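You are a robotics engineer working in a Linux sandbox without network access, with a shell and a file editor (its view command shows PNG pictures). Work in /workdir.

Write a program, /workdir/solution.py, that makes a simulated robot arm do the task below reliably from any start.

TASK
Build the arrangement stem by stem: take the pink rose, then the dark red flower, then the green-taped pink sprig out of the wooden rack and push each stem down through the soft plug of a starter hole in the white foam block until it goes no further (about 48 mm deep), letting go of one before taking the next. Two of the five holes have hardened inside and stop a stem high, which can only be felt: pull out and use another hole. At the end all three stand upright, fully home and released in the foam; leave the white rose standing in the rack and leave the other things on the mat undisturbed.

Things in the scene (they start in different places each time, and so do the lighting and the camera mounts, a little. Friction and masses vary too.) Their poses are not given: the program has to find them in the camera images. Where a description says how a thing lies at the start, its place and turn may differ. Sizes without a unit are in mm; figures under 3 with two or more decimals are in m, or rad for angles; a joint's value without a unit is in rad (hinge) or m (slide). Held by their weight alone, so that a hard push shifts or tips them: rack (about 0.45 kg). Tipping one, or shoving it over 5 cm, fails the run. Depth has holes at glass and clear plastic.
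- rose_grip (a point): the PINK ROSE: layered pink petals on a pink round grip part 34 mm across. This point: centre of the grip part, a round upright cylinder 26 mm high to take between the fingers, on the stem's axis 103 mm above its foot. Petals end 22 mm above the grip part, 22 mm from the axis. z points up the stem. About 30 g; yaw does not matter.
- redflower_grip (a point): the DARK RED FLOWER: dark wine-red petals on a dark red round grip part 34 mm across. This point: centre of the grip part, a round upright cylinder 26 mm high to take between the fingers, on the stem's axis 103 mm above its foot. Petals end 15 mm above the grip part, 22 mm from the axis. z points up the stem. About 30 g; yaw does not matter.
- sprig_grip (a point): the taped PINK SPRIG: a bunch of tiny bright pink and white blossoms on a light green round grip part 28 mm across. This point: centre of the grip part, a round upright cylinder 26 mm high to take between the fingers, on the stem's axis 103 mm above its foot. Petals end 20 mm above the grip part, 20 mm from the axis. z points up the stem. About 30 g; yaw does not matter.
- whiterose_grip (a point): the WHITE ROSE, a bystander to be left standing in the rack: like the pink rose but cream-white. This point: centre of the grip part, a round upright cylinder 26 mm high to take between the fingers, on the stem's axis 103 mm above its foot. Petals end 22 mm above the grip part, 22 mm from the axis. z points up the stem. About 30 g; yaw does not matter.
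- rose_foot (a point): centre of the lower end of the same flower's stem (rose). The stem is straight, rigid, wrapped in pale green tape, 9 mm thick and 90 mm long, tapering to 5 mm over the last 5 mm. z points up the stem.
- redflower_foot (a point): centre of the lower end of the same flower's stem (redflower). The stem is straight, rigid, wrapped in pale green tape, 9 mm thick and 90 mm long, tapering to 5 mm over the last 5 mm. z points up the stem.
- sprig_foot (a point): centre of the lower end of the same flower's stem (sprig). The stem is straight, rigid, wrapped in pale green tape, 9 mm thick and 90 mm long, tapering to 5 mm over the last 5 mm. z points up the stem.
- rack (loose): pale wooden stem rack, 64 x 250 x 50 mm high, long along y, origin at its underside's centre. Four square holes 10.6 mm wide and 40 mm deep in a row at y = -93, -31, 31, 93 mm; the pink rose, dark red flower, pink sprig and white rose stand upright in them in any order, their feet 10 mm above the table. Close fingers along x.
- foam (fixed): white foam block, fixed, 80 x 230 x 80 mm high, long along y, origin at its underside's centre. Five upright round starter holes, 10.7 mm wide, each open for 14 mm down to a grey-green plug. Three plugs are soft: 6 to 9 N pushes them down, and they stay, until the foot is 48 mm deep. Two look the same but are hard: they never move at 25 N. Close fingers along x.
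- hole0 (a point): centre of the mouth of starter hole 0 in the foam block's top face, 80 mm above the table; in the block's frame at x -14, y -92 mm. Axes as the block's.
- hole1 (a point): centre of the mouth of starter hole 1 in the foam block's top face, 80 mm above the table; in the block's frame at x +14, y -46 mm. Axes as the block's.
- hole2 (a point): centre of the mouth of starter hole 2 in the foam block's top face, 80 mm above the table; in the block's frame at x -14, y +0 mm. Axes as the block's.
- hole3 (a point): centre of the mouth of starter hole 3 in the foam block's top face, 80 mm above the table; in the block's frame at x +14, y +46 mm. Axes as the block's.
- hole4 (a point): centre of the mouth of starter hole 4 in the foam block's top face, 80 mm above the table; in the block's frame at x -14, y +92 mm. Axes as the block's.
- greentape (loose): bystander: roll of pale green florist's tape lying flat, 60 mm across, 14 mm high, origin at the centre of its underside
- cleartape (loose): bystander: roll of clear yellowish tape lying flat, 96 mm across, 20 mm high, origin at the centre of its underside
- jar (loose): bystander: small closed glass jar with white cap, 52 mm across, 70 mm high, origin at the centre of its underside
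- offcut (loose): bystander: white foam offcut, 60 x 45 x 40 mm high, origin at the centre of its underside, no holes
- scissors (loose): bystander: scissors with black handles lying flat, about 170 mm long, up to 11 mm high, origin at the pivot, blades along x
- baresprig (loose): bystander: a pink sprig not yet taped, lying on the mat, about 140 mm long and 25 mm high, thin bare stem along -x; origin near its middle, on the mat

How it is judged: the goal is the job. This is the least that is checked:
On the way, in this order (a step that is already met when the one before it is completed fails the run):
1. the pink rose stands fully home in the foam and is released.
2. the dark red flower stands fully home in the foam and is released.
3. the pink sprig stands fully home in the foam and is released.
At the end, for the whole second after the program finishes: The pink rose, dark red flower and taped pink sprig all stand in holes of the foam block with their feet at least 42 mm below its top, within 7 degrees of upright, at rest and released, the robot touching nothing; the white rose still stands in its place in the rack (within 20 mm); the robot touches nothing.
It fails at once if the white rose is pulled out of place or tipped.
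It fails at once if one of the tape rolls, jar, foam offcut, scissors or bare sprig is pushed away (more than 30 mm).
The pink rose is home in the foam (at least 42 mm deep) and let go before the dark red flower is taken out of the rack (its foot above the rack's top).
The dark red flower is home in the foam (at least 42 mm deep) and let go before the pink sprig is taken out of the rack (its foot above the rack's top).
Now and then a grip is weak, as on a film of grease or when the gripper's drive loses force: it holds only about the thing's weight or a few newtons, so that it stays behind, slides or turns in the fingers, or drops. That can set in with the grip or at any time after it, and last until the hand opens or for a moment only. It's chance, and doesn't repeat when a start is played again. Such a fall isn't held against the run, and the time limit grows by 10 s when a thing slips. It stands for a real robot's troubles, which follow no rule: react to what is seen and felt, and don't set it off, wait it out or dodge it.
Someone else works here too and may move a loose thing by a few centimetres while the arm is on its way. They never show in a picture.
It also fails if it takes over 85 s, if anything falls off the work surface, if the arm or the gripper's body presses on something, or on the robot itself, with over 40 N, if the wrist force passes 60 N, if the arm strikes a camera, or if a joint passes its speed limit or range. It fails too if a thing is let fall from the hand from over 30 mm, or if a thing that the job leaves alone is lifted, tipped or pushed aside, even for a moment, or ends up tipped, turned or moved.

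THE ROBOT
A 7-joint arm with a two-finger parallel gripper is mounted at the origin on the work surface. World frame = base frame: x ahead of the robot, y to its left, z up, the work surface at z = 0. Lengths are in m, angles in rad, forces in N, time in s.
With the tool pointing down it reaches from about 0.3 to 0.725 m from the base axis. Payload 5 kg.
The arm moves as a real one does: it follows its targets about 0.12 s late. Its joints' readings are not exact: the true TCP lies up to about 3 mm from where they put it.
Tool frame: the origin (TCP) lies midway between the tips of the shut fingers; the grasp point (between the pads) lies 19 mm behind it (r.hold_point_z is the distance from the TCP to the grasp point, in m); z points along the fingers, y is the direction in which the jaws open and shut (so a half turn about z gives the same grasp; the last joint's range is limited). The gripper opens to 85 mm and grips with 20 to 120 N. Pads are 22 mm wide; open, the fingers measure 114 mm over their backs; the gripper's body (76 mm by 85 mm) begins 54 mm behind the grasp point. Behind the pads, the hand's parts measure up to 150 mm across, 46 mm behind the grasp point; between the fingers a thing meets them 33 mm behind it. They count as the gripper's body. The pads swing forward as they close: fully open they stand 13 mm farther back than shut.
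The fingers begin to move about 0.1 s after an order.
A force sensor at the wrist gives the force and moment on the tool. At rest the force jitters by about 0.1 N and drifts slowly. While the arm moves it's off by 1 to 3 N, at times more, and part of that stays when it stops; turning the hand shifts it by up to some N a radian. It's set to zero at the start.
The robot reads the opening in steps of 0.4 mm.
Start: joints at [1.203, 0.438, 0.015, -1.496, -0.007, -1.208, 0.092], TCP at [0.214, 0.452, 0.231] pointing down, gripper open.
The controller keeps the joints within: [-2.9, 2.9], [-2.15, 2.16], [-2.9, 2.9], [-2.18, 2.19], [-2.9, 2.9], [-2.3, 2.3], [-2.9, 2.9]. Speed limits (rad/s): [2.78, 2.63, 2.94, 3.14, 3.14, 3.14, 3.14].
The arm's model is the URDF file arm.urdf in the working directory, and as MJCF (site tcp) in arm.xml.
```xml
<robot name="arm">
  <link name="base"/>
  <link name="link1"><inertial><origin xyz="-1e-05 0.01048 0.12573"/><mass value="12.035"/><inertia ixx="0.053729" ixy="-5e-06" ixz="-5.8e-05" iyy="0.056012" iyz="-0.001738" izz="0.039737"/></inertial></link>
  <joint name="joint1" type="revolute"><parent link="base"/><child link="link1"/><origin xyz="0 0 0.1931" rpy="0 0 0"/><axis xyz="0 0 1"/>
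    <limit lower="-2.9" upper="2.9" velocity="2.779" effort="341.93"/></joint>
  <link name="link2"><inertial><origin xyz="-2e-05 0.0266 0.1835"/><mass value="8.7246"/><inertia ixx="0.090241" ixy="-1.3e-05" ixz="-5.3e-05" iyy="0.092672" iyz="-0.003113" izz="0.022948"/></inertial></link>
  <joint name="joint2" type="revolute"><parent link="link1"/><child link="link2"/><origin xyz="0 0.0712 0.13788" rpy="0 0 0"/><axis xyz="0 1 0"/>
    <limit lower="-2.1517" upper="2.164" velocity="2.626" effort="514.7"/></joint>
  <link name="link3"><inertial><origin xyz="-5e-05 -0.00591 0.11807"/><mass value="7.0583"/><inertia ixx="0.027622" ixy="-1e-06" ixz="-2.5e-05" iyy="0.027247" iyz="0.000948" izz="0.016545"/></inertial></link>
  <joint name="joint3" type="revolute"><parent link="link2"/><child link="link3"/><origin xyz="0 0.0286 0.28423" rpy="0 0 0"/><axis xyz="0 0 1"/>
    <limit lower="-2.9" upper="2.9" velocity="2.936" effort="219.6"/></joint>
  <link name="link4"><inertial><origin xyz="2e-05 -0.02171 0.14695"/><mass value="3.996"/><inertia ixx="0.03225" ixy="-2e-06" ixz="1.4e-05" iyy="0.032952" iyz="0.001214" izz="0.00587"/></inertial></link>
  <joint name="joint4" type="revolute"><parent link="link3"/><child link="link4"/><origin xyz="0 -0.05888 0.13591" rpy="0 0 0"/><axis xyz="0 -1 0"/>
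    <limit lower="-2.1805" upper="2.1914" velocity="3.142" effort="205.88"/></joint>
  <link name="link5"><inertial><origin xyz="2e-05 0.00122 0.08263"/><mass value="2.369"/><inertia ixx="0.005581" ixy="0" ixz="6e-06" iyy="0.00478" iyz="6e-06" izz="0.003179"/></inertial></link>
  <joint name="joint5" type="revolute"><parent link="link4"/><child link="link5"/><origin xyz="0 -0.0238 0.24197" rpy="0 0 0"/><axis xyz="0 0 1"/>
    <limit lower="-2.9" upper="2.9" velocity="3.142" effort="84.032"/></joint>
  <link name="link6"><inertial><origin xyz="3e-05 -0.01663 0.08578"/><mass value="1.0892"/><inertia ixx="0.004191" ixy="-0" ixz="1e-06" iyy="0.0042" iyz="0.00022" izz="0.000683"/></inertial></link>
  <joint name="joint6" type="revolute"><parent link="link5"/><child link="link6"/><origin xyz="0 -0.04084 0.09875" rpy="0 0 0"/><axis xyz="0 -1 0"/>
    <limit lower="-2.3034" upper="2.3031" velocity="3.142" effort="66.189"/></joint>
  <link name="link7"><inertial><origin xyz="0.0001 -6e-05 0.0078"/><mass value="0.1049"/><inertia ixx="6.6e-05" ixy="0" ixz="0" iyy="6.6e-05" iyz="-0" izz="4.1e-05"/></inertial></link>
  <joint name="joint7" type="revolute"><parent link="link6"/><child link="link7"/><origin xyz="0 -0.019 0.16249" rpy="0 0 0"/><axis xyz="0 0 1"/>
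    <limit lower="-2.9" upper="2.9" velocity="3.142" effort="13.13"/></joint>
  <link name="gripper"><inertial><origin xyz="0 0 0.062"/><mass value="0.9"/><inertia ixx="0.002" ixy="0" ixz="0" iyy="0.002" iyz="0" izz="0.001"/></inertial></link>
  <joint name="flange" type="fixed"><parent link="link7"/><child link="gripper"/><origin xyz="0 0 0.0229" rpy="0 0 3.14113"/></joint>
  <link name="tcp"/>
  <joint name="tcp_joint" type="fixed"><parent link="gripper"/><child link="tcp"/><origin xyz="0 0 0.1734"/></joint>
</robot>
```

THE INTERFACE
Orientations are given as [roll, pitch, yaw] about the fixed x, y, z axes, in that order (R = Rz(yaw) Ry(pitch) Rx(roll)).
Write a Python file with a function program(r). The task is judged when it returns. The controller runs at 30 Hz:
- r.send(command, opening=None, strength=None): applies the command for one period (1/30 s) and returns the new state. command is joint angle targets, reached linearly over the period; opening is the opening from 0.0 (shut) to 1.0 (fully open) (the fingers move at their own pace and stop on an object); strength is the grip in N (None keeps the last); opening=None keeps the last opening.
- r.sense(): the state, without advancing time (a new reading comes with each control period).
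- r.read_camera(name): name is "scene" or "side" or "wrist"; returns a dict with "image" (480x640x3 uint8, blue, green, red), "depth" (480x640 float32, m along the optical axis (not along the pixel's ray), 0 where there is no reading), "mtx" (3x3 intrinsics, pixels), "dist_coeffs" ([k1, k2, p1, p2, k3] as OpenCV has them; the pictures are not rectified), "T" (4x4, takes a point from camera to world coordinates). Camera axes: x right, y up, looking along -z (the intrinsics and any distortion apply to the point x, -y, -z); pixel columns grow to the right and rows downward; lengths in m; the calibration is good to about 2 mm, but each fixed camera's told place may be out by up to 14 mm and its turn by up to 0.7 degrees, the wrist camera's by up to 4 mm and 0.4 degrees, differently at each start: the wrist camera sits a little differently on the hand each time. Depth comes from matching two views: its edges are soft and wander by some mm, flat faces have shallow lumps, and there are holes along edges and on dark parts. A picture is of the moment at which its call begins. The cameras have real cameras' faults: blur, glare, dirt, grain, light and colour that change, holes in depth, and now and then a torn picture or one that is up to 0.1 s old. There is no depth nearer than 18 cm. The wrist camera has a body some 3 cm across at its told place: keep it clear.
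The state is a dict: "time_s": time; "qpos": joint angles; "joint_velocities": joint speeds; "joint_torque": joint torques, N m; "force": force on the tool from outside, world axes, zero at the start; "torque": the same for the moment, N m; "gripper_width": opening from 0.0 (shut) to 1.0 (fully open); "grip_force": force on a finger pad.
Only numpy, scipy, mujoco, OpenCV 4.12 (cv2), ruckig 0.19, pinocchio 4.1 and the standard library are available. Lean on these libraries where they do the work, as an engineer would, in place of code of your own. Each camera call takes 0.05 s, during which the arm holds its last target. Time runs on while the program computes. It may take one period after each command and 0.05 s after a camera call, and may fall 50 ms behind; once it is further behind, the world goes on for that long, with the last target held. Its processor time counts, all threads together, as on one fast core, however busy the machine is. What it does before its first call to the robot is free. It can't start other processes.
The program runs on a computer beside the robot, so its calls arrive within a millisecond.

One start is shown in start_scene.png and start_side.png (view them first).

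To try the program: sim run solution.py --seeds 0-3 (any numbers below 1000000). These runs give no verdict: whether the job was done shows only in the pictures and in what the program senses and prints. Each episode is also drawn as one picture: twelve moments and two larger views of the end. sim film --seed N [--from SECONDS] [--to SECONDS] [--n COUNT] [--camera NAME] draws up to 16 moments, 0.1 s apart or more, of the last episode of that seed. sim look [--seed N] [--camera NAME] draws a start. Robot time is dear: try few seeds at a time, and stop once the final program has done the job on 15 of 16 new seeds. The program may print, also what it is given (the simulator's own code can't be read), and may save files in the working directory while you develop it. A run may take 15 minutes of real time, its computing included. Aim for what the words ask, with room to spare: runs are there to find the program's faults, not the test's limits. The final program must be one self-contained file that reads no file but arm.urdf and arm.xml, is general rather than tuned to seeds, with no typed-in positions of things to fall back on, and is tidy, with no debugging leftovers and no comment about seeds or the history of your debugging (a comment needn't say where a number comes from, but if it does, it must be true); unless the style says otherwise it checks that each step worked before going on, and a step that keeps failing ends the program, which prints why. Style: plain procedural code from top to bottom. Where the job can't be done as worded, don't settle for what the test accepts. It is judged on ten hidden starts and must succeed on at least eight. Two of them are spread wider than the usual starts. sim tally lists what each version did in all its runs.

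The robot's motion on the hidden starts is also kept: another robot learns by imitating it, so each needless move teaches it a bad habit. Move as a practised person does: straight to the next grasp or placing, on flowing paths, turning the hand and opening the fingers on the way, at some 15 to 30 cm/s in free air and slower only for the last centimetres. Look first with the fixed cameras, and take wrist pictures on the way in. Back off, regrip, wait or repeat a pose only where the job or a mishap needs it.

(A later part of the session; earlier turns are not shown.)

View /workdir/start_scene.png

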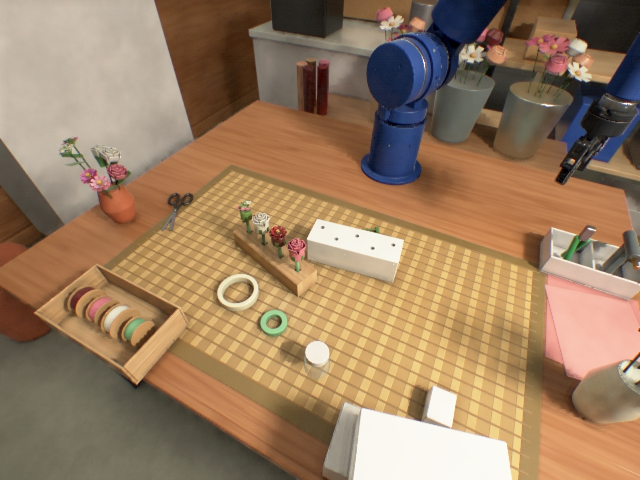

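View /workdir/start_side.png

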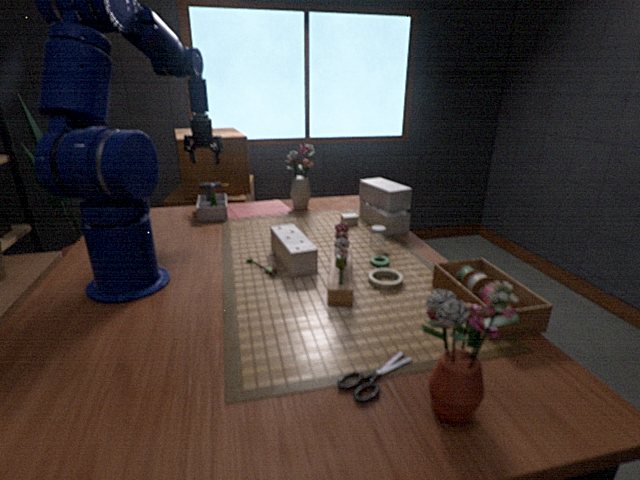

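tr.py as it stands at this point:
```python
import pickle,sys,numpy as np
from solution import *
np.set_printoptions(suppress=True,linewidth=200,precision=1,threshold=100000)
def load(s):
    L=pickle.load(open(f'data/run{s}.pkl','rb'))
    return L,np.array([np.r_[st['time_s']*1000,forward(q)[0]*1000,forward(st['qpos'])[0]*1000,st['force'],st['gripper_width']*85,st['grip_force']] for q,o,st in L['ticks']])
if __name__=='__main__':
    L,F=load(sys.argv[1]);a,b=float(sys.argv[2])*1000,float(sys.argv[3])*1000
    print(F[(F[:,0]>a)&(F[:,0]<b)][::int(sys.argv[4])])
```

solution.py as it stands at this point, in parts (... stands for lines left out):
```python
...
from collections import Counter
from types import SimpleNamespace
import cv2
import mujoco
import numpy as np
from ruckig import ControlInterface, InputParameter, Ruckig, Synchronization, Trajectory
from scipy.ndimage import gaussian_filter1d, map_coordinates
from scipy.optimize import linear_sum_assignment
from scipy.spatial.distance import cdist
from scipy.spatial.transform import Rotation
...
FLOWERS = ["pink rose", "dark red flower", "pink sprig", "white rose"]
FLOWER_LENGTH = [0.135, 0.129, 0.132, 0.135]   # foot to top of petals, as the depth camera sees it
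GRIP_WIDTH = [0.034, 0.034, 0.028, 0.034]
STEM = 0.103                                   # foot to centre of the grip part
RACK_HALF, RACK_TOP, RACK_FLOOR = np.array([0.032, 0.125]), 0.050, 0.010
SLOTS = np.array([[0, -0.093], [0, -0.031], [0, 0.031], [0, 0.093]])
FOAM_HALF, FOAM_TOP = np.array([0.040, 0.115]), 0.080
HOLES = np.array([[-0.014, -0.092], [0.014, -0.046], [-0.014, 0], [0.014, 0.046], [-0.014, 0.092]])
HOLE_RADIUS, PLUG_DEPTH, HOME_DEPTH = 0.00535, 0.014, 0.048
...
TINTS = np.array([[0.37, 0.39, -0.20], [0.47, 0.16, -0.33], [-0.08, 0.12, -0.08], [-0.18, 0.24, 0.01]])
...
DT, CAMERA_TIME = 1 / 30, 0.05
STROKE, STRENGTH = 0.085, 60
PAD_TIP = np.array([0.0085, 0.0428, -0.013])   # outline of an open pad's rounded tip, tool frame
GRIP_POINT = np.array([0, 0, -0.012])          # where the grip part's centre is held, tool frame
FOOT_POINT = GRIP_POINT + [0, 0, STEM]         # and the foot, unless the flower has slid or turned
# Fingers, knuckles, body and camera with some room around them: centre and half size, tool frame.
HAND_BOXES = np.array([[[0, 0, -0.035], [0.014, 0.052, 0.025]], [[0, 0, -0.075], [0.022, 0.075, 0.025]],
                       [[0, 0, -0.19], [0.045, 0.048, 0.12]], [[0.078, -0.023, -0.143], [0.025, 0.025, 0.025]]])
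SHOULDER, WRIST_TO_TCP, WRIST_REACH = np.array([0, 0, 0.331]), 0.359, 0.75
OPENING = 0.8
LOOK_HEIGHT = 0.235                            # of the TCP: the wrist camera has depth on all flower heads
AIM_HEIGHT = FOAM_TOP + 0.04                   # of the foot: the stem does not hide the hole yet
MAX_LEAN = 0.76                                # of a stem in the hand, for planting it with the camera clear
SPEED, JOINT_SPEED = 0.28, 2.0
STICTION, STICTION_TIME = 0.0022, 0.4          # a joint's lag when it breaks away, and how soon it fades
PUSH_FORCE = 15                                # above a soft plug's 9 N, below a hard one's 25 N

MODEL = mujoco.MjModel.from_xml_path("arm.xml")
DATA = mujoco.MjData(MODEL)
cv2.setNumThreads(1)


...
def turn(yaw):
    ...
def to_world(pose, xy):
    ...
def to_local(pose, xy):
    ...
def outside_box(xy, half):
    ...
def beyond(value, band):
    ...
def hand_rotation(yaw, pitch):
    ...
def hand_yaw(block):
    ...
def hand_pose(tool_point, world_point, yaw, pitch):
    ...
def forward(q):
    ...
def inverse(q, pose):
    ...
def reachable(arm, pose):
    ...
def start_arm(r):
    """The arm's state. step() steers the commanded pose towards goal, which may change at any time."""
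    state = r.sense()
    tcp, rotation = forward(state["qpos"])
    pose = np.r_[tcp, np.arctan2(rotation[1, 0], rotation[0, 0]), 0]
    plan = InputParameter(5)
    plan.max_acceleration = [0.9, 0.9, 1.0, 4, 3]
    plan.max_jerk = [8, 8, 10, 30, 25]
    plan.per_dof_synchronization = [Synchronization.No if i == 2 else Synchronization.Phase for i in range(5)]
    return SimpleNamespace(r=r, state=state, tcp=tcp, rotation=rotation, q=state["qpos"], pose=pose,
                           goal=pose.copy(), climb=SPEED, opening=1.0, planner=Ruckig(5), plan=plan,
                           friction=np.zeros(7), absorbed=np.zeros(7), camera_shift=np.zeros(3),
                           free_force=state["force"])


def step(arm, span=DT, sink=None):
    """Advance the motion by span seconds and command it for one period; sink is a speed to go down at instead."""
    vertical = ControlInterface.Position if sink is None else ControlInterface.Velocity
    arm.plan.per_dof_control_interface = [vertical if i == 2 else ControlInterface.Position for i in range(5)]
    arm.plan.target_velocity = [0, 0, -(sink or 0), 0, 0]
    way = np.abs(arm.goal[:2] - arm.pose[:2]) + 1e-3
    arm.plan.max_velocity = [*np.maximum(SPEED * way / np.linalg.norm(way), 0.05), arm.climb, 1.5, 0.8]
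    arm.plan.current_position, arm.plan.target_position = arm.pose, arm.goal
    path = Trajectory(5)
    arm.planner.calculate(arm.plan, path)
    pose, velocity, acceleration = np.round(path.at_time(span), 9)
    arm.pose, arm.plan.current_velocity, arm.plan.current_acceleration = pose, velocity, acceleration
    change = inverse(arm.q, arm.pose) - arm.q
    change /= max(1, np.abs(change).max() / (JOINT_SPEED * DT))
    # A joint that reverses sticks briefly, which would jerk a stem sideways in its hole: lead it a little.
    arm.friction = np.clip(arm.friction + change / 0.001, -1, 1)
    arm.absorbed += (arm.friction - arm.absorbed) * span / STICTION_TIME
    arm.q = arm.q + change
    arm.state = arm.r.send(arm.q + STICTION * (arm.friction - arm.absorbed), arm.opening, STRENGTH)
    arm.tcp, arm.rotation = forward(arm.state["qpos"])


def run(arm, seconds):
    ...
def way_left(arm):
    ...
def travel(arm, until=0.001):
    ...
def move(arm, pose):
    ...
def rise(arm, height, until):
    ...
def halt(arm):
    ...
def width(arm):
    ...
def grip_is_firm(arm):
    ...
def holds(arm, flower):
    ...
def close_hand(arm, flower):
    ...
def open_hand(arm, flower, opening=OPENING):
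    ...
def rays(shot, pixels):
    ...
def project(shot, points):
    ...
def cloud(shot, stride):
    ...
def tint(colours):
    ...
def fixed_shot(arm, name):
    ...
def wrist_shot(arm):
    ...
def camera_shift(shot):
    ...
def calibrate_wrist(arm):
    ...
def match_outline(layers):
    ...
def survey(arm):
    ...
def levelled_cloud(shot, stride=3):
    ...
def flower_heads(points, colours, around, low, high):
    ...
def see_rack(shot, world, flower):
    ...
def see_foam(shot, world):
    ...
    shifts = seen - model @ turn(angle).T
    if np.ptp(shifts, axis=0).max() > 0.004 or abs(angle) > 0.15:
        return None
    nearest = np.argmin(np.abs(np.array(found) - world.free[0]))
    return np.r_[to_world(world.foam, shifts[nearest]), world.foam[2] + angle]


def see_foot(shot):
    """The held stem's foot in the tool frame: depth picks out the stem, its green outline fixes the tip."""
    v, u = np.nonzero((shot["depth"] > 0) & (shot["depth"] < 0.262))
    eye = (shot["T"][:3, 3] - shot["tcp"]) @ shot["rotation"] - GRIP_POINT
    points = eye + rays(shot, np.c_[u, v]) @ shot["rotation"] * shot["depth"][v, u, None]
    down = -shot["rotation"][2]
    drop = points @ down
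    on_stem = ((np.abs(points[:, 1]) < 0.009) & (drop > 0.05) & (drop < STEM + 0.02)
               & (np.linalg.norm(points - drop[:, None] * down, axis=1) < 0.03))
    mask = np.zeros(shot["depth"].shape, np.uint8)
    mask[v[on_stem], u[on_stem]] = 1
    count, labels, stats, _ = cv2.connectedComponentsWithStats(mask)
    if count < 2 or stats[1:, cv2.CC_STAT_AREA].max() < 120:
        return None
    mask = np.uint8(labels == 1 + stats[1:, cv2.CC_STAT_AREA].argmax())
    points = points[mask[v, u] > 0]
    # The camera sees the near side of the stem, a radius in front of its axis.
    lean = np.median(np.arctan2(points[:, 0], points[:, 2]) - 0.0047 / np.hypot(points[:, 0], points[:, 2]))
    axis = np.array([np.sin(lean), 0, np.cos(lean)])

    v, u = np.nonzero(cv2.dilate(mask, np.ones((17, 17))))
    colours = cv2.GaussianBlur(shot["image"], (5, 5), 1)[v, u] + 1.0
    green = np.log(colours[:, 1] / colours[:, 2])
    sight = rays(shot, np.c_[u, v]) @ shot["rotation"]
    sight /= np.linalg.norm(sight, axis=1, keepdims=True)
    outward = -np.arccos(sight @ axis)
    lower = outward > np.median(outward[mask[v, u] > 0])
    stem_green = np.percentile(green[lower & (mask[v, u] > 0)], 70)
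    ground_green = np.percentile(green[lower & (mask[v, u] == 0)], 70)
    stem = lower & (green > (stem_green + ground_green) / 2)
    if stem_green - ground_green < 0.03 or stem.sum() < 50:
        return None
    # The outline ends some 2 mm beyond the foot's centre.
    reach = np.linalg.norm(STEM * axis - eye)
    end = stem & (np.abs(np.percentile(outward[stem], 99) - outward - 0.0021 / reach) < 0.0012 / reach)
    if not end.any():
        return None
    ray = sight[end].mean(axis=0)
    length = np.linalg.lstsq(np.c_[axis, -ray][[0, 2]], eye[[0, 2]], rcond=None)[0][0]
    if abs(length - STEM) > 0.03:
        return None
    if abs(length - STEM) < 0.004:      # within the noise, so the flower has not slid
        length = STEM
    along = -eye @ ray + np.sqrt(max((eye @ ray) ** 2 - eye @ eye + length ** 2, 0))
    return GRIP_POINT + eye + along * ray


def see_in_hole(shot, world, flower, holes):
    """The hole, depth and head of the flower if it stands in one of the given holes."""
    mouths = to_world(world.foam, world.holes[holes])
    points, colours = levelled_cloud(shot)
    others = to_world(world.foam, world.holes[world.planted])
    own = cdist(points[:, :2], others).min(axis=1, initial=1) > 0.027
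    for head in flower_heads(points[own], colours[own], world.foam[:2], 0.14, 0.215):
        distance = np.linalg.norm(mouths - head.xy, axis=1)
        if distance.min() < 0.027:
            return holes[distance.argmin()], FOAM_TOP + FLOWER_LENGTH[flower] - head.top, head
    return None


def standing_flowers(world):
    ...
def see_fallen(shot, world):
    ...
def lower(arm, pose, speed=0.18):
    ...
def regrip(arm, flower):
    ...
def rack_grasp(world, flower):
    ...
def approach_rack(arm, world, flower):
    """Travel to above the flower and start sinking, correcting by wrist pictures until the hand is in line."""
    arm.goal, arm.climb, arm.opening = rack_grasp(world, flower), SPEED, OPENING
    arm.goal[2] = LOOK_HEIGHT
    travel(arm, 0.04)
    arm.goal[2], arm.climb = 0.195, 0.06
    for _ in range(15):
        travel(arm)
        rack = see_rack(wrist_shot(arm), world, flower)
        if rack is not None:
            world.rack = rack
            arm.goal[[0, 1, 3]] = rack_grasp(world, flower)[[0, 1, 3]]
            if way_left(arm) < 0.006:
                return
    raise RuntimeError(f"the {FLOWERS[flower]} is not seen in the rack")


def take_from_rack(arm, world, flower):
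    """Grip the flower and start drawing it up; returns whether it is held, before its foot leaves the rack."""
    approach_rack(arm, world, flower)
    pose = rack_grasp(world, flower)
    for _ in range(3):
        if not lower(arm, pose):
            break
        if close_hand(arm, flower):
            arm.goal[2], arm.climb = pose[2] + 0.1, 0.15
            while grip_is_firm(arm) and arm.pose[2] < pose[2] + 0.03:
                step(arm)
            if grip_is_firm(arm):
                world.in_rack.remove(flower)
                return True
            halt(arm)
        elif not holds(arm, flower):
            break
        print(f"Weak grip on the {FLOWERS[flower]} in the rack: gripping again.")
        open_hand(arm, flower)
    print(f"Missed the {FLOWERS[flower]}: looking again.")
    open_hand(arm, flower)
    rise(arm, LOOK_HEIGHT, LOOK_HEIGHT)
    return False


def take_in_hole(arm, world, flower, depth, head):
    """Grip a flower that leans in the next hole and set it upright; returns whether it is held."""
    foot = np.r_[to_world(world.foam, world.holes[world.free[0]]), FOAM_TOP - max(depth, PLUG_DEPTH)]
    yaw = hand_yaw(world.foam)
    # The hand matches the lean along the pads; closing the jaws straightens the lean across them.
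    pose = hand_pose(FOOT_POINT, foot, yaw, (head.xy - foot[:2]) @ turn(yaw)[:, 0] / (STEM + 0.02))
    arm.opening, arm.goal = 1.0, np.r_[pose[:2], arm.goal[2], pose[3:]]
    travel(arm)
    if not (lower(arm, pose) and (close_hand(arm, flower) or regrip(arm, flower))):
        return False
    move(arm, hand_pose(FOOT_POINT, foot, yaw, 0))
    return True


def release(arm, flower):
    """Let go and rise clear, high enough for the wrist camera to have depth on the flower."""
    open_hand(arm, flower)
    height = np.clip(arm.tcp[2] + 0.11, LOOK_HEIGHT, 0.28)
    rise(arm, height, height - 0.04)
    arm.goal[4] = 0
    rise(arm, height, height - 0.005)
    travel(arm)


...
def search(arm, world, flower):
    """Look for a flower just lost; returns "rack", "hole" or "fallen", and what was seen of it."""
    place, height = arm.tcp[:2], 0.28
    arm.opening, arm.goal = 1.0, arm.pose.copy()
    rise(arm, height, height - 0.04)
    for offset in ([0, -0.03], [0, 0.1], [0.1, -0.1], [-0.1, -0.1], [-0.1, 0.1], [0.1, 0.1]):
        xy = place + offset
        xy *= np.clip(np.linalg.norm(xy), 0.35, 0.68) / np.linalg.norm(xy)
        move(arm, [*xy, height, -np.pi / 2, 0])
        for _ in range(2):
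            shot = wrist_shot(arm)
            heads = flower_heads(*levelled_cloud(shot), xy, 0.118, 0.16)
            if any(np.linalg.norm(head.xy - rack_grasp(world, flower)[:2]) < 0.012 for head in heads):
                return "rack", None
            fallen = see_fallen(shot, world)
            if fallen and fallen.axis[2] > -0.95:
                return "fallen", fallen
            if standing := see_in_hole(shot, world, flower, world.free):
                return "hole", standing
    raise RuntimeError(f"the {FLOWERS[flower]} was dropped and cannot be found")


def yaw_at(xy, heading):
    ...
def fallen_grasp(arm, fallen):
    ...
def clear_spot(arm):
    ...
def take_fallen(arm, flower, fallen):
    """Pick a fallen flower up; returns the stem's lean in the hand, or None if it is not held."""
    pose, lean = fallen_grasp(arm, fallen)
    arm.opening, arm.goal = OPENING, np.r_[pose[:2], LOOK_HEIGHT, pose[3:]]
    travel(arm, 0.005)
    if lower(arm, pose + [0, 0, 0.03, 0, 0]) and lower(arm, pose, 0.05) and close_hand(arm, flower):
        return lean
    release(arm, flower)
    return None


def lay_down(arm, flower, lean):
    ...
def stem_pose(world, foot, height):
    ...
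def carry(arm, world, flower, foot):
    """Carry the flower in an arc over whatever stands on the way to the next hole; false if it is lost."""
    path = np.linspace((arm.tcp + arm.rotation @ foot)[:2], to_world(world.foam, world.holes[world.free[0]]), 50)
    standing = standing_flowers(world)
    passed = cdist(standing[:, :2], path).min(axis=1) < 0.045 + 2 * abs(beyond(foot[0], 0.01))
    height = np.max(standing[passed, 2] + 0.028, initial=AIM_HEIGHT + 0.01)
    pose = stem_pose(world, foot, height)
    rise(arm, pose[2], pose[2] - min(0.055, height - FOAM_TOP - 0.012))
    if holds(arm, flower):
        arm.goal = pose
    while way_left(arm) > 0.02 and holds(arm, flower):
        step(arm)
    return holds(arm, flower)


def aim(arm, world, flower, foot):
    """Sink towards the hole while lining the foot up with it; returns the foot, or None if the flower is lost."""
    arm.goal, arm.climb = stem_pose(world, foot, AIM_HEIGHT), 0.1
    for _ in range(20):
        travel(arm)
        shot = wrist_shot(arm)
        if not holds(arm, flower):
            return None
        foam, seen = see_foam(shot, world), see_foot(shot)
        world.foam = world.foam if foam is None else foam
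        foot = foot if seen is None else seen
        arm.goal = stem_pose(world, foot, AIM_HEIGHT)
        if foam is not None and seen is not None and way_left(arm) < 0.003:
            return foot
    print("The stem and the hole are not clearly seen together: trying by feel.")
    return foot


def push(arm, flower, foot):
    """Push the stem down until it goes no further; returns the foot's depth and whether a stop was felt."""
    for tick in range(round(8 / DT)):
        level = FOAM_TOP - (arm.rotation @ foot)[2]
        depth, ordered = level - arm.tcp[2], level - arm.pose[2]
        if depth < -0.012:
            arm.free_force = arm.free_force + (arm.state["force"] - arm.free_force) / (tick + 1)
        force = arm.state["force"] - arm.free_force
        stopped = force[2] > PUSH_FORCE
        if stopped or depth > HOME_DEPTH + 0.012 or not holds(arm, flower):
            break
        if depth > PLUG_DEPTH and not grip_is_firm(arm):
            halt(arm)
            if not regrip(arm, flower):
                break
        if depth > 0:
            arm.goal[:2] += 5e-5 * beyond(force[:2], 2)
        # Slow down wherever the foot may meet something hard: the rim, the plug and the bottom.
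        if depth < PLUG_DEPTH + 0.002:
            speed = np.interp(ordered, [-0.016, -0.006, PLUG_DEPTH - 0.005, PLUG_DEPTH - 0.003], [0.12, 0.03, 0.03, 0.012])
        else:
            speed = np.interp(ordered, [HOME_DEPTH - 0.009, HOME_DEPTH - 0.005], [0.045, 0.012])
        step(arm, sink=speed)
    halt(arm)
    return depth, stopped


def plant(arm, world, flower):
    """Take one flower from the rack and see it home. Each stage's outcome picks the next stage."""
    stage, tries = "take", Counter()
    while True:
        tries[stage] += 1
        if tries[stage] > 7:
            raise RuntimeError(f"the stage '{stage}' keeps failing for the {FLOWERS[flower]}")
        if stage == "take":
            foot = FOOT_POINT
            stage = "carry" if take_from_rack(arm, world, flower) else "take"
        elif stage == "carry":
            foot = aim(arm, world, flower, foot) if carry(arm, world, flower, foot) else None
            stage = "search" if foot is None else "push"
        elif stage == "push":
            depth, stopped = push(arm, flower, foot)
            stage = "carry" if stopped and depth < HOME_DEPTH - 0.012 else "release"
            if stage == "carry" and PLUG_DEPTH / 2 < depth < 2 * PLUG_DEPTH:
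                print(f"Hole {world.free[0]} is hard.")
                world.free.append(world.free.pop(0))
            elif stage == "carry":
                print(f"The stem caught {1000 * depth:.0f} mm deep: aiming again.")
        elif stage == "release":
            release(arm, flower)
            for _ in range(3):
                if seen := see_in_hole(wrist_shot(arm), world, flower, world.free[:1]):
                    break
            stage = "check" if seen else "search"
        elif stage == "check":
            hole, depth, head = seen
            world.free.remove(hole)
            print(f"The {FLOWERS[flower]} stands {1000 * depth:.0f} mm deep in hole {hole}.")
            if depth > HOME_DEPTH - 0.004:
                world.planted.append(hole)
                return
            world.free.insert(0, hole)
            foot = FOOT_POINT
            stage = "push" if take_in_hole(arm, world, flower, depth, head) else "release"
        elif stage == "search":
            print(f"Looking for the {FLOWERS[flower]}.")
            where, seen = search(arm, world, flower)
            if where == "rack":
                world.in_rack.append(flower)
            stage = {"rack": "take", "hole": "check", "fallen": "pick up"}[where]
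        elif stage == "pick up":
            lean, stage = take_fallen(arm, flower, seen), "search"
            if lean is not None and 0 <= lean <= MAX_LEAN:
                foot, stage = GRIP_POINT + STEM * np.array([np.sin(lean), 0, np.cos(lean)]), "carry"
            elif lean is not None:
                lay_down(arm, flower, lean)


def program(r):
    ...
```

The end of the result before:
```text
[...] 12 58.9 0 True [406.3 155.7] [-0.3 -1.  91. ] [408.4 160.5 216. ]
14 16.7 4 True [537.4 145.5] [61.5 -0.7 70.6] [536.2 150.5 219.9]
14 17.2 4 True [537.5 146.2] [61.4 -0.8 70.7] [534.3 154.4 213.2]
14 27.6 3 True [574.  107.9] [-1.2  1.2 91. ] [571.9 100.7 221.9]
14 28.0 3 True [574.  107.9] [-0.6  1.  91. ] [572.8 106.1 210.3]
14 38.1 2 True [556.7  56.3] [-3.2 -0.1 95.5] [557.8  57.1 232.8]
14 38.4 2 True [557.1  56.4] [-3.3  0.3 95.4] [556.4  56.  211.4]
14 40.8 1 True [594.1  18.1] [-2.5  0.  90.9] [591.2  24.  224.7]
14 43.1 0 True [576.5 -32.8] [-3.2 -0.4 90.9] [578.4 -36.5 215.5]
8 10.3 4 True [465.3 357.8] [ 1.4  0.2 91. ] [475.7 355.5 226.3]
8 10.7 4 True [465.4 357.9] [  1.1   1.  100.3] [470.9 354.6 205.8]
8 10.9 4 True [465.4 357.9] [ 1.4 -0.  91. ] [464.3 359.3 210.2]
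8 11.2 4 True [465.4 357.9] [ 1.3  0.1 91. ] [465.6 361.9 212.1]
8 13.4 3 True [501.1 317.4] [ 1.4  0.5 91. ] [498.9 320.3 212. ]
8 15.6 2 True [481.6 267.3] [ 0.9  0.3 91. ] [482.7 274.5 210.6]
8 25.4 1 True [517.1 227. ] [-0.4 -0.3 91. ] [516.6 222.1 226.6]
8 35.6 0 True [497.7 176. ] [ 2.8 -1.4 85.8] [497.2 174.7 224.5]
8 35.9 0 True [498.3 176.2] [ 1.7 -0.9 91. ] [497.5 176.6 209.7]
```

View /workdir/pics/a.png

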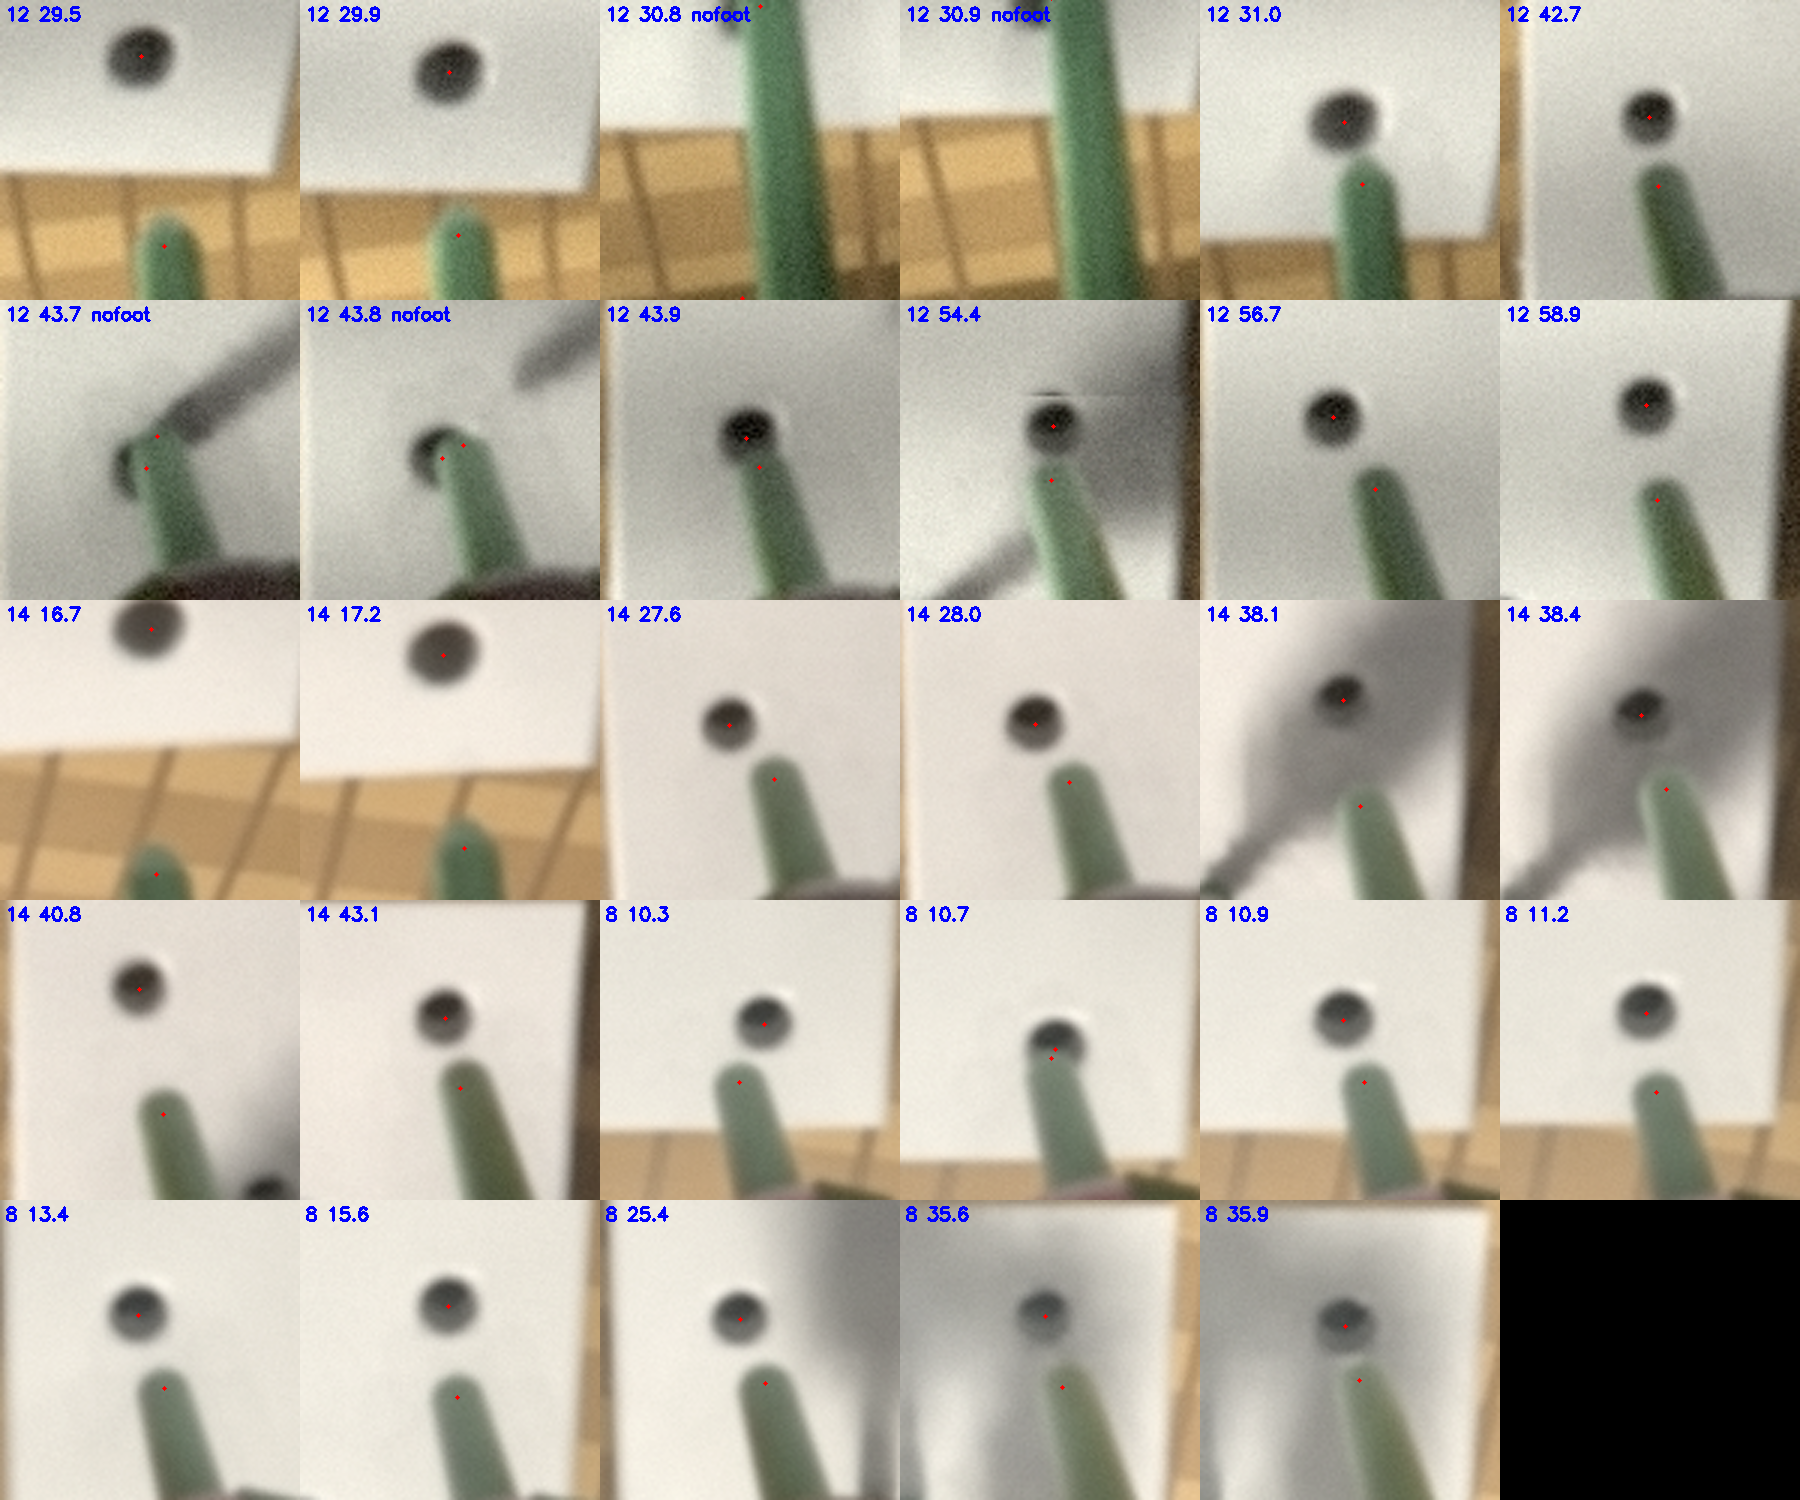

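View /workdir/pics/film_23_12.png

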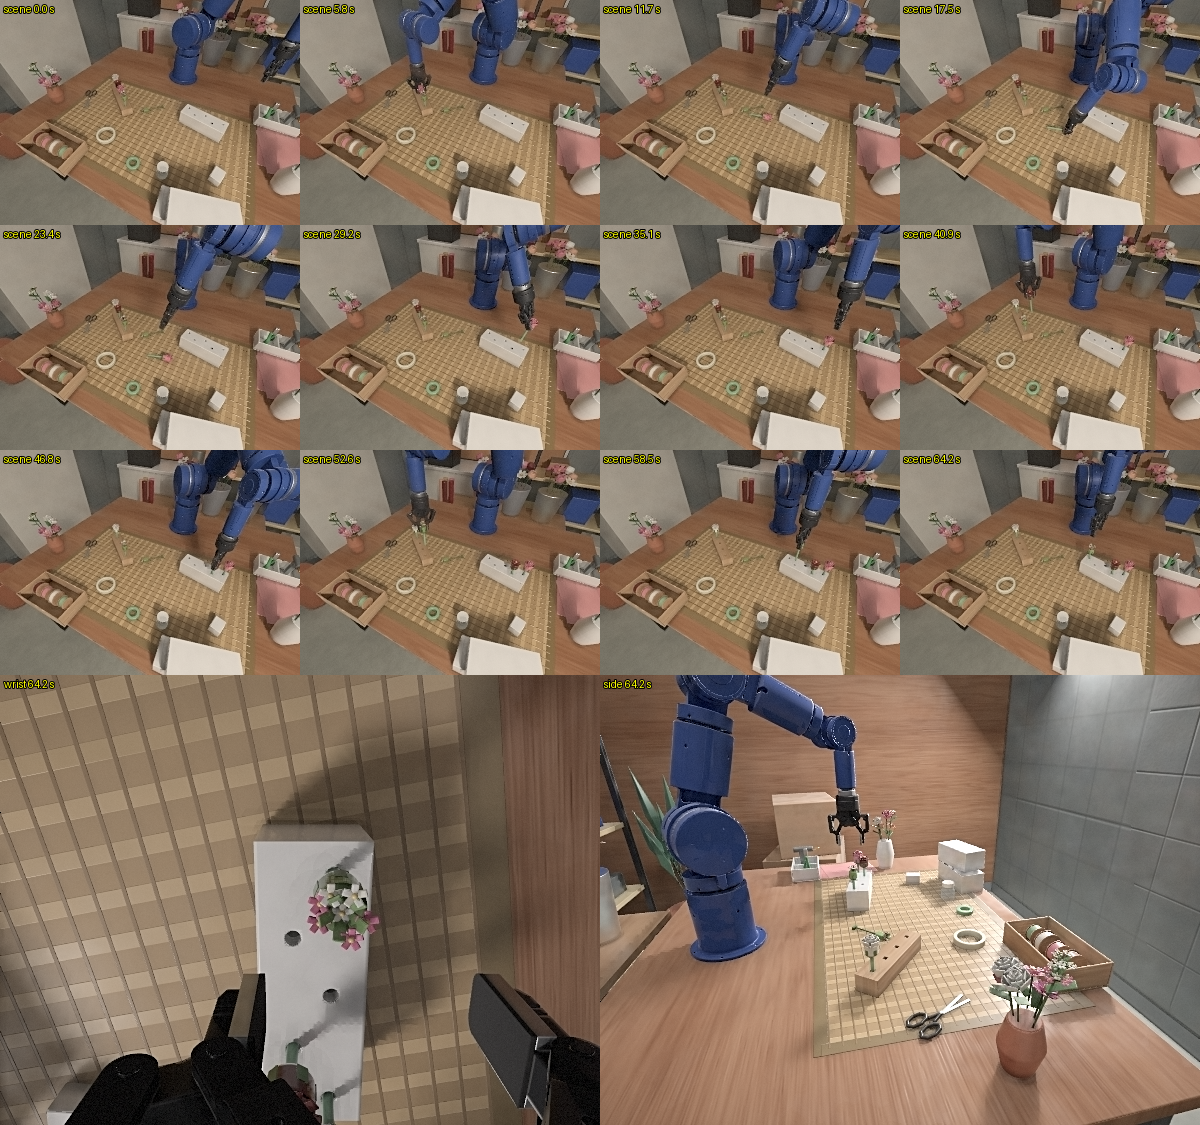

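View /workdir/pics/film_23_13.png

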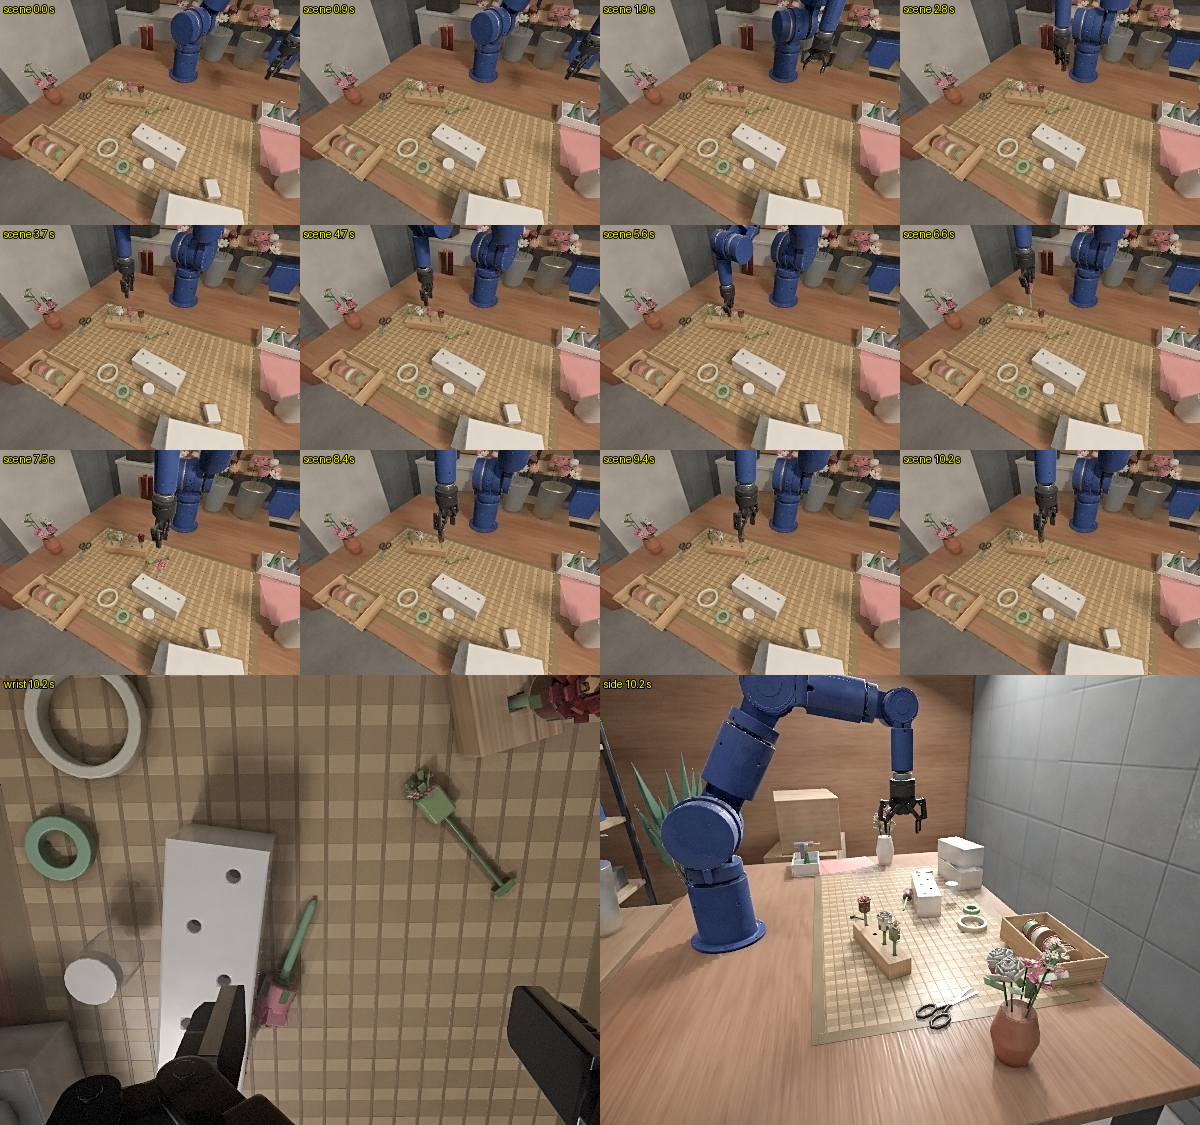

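```bash
cd /workdir; cat > t9.py <<'E'
from tr import *
A=[]
for s in sys.argv[1:]:
    L,F=load(s);out=[]
    for n,t0,t1,a,o in L['calls']:
        if n=='see_foam':w=a[1];w.foam=w.foam if o is None else o
        if n=='aim':foot=o
        if n=='push' and foot is not None:
            g=stem_pose(w,foot,FOAM_TOP);G=F[(F[:,0]>t0*1000)&(F[:,0]<=t1*1000+1)]
            if not len(G):continue
            d=g[2]*1000-G[:,6]
            if d[0]>-10 or d.max()<-1:continue
            i=np.argmin(abs(d));e=(G[i,4:6]-g[:2]*1000)@turn(g[3]);f0=G[d<-3,7:10].mean(0)
            k=(d>2)&(d<11);f=(G[k,7:9]-f0[:2]).mean(0)@turn(g[3]) if k.any() else np.zeros(2)
            out.append(f'e{e} f{f} z{(G[k,9]-f0[2]).max(initial=0):.0f}');A.append(np.r_[e,f])
    print(s,' | '.join(out))
np.set_printoptions(precision=2);print(np.mean(A,0),np.std(A,0))
E
python t9.py 3 4 5; python t9.py 6 7 8 9 10 11; python t9.py 12 14
python - <<'E'
from solution import *
import pickle
for i in range(8):
    p=np.vstack([cloud(pickle.load(open(f'data/s{i}.pkl','rb'))[n],2)[0] for n in('scene',)])
    k=(p[:,2]>.15)&(p[:,2]<.5)&(p[:,0]>.3)&(p[:,0]<1)&(p[:,1]<-.45)&(p[:,1]>-1);k2=(p[:,2]>.13)&(p[:,2]<.22)&(p[:,0]>.72)&(p[:,0]<1)&(p[:,1]>0)&(p[:,1]<.5)
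    print(np.percentile(p[k],[2,98],axis=0).round(2).tolist(),np.percentile(p[k2],[2,98],axis=0).round(2).tolist())
E
```

```text
3 e[0.1 1.2] f[-0.2 -0.1] z0 | e[ 0.1 -0.7] f[ 0.1 -0.7] z2 | e[ 0.1 -0.7] f[-0.5 -0.3] z2 | e[-0.4 -0.5] f[ 0.4 -0.2] z1 | e[-0.4 -0.6] f[-0.7 -0.4] z1
4 e[ 0.7 -0.3] f[-0.2  0.1] z1 | e[ 0.  -0.9] f[-0.  -0.1] z1 | e[-0.4  1.4] f[ 0.2 -0.7] z1 | e[-0.3  1.1] f[ 0.1 -0. ] z0
5 e[-0.9  0.1] f[ 0.3 -0.1] z0 | e[-0.6 -0.6] f[-0.2 -0.1] z0 | e[ 1.3 -0.1] f[-0.4 -0.9] z0 | e[ 1.1 -0.5] f[-0.2 -0. ] z1 | e[ 0.1 -1.4] f[-0.2 -0.3] z1
[ 0.05 -0.18 -0.11 -0.27] [0.59 0.8  0.29 0.28]
6 e[ 0.8 -0.4] f[ 0.  -0.1] z1 | e[ 0.2 -0.7] f[-0.6  0.5] z0 | e[ 0. -1.] f[0.2 0.2] z1 | e[ 0.4 -0.3] f[-0.5 -0.5] z4
7 e[1.1 0.1] f[-0.2 -0.3] z0 | e[ 0.1 -0.8] f[-0.6  0.1] z1 | e[ 1.  -0.3] f[-0.8 -0. ] z1 | e[-0.5 -1. ] f[-1.  -0.1] z1 | e[-0.3 -0.9] f[-0.3 -0.1] z0
8 e[ 1.2 -0.6] f[-0.4 -0.1] z0 | e[-0.8 -1.3] f[-0.1 -0. ] z0 | e[-0.6 -1.1] f[-0.6 -0.3] z0 | e[ 0.6 -0.4] f[-0.1 -0.1] z0 | e[ 0.3 -0.3] f[-0.3 -0.2] z0
9 e[ 1.4 -0.7] f[-1.5 -0. ] z3 | e[-0.9 -1. ] f[-0.2  0.2] z0 | e[-0.4 -0.7] f[-0.1 -0.1] z1 | e[ 0.4 -0.5] f[-1.1 -0.8] z1
10 e[ 1.4 -0.1] f[-1.1 -0.7] z3 | e[1. 0.] f[-0.   0.4] z0 | e[ 1.  -0.3] f[-0.6  0.2] z1
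11 e[ 2.4 -0.1] f[ 0.2 -0.1] z7 | e[ 2.  -0.8] f[ 1.  -0.4] z21 | e[ 2.  -0.7] f[ 0.6 -0.6] z27 | e[ 3.2 -0.5] f[-0.4 -0.2] z18 | e[ 3.  -0.3] f[ 0.4 -0.1] z20 | e[ 3.  -0.3] f[-0.3 -0.6] z20
[ 0.84 -0.55 -0.31 -0.15] [1.15 0.35 0.53 0.3 ]
12 e[ 1.7 -0.5] f[0. 0.] z0 | e[ 0.4 -1.7] f[-2.4 -0.7] z4 | e[ 2.1 -0.3] f[0. 0.] z0 | e[ 1.4 -0.9] f[-0.7 -0.4] z5 | e[ 1.6 -0.9] f[-0.8 -0.1] z0 | e[ 0.3 -1.7] f[-0.2 -0.1] z0 | e[ 1.5 -0.9] f[-0.8  0. ] z0
14 e[-1.3 -1.6] f[-2.9 -0.4] z8 | e[ 1.2 -1.3] f[ 0.1 -0.1] z0 | e[ 0.5 -1.2] f[-1.3 -0.4] z11 | e[ 0.3 -1.8] f[-0.3 -0.4] z2 | e[-0.9 -0.9] f[-0.9 -0.4] z0
[ 0.74 -1.14 -0.84 -0.25] [1.   0.48 0.92 0.24]
[[0.59, -0.67, 0.16], [0.68, -0.55, 0.25]] [[0.82, 0.22, 0.15], [0.92, 0.4, 0.18]]
[[0.6, -0.68, 0.15], [0.69, -0.55, 0.23]] [[0.82, 0.22, 0.14], [0.93, 0.4, 0.16]]
[[0.57, -0.67, 0.15], [0.67, -0.55, 0.23]] [[0.81, 0.23, 0.15], [0.91, 0.41, 0.16]]
[[0.59, -0.67, 0.15], [0.69, -0.55, 0.24]] [[0.81, 0.22, 0.14], [0.91, 0.4, 0.16]]
[[0.58, -0.68, 0.16], [0.68, -0.55, 0.26]] [[0.81, 0.22, 0.15], [0.91, 0.39, 0.17]]
[[0.6, -0.69, 0.15], [0.69, -0.57, 0.25]] [[0.82, 0.22, 0.15], [0.93, 0.4, 0.16]]
[[0.6, -0.69, 0.15], [0.69, -0.56, 0.24]] [[0.82, 0.22, 0.16], [0.93, 0.4, 0.17]]
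[[0.58, -0.67, 0.15], [0.67, -0.54, 0.24]] [[0.81, 0.22, 0.15], [0.9, 0.4, 0.17]]
```

```bash
cd /workdir; cat > ed3.py <<'E'
s=open('solution.py').read()
def rep(a,b):
    global s
    assert s.count(a)==1,a
    s=s.replace(a,b)
def cut(a,b,new=''):
    global s
    i=s.index(a);j=s.index(b,i);s=s[:i]+new+s[j:]
cut("STICTION, STICTION_TIME","PUSH_FORCE")
cut("    change /= max","    arm.tcp, arm.rotation = forward(arm.state","""    arm.q = arm.q + change / max(1, np.abs(change).max() / (JOINT_SPEED * DT))
    arm.state = arm.r.send(arm.q, arm.opening, STRENGTH)
    arm.may_have_slid |= not grip_is_firm(arm)
""")
cut("friction=np.zeros(7)","free_force=state","camera_shift=np.zeros(3), may_have_slid=False, ")
rep("def see_foot(shot):","def see_foot(shot, may_have_slid):")
rep("    if abs(length - STEM) < 0.004:      # within the noise, so the flower has not slid\n","    if abs(length - STEM) < (0.002 if may_have_slid else 0.007):       # put down to noise\n")
rep("see_foot(shot)\n","see_foot(shot, arm.may_have_slid)\n")
rep("# The outline ends some 2 mm beyond","# The green outline ends about 1.4 mm beyond");rep("0.0021 / reach","0.0014 / reach")
rep("            arm.goal[2], arm.climb = pose[2] + 0.1, 0.15\n","            arm.goal[2], arm.climb, arm.may_have_slid = pose[2] + 0.1, 0.15, False\n")
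rep("[-0.016, -0.006, PLUG_DEPTH - 0.005, PLUG_DEPTH - 0.003], [0.12, 0.03, 0.03, 0.012])","[-0.026, -0.01, PLUG_DEPTH - 0.005, PLUG_DEPTH - 0.003], [0.1, 0.03, 0.03, 0.012])")
rep("AIM_HEIGHT = FOAM_TOP + 0.04 ","AIM_HEIGHT = FOAM_TOP + 0.045")
rep("initial=AIM_HEIGHT + 0.01)","initial=AIM_HEIGHT + 0.005)")
rep("""        travel(arm)
        shot = wrist_shot(arm)
""","""        travel(arm)
        if arm.tcp[2] < arm.goal[2] - 0.01:
            run(arm, 0.3)
        shot = wrist_shot(arm)
""")
cut("def release(","# -----",'''def release(arm, flower, onward=None):
    """Let go and rise until the wrist camera has depth on the flower, setting off for the onward pose once clear."""
    open_hand(arm, flower)
    height = np.clip(arm.tcp[2] + 0.11, LOOK_HEIGHT, 0.28)
    rise(arm, height, height - 0.055)
    arm.goal[4] = 0
    travel(arm, 0.01)
    if onward is not None:
        arm.goal = np.r_[onward[:2], height, onward[3:]]
    rise(arm, height, height - 0.002)


''')
rep("""            release(arm, flower)
            for _ in range(3):""","""            release(arm, flower, rack_grasp(world, flower + 1) if stopped and flower < 2 else None)
            for _ in range(3):""")
rep("""            foot = FOOT_POINT
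            stage = "push" if take_in""","""            foot, stopped = FOOT_POINT, False
            stage = "push" if take_in""")
cut("            fallen = see_fallen(shot, world)\n","    raise RuntimeError(f\"the {FLOWERS[flower]} was dropped","""            if standing := see_in_hole(shot, world, flower, world.free):
                return "hole", standing
            if fallen := see_fallen(shot, world):
                return "fallen", fallen
""")
rep("""        if distance.min() < 0.027:
            return holes[distance.argmin()], FOAM_TOP + FLOWER_LENGTH[flower] - head.top, head""","""        depth = FOAM_TOP + FLOWER_LENGTH[flower] - head.top
        if distance.min() < 0.027 and depth < HOME_DEPTH + 0.006:
            return holes[distance.argmin()], depth, head""")
open('solution.py','w').write(s)
E
python ed3.py
cat > t10.py <<'E'
from tr import *
import copy,time
rng=np.random.default_rng(0);n=bad=none=0;fp=0;T=[]
for s in range(3,15):
    L,F=load(s)
    for nm,t0,t1,a,o in L['calls']:
        if nm=='see_rack' and o is not None:
            sh,w,f=a;w.rack=o;x=see_fallen(sh,w)
            if x:print('false fallen',s,t0,x.grip*1000,x.axis)
            for k in range(12):
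                v=copy.copy(w);an=rng.uniform(0,7);v.rack=o+[.05*np.cos(an),.05*np.sin(an),rng.uniform(-.2,.2)]
                t=time.process_time();r=see_rack(sh,v,f);T.append(time.process_time()-t);n+=1
                if r is None:none+=1;print('none',s,f,(v.rack-o)*1000)
                elif np.linalg.norm(to_world(r,SLOTS[w.slot_of[f]])-to_world(o,SLOTS[w.slot_of[f]]))>.003:bad+=1;print('bad',s,f,(v.rack-o)*1000,(r-o)*1000)
print(n,bad,none,np.mean(T))
E
OPENBLAS_NUM_THREADS=1 python t10.py
```

```text
false fallen 7 13.5 [749.1 140.6  17.3] [ 0.4 -0.9 -0.1]
false fallen 9 16.825 [766.7 100.1  10.6] [ 0.3 -1.  -0. ]
516 0 0 0.012304210133720924
```

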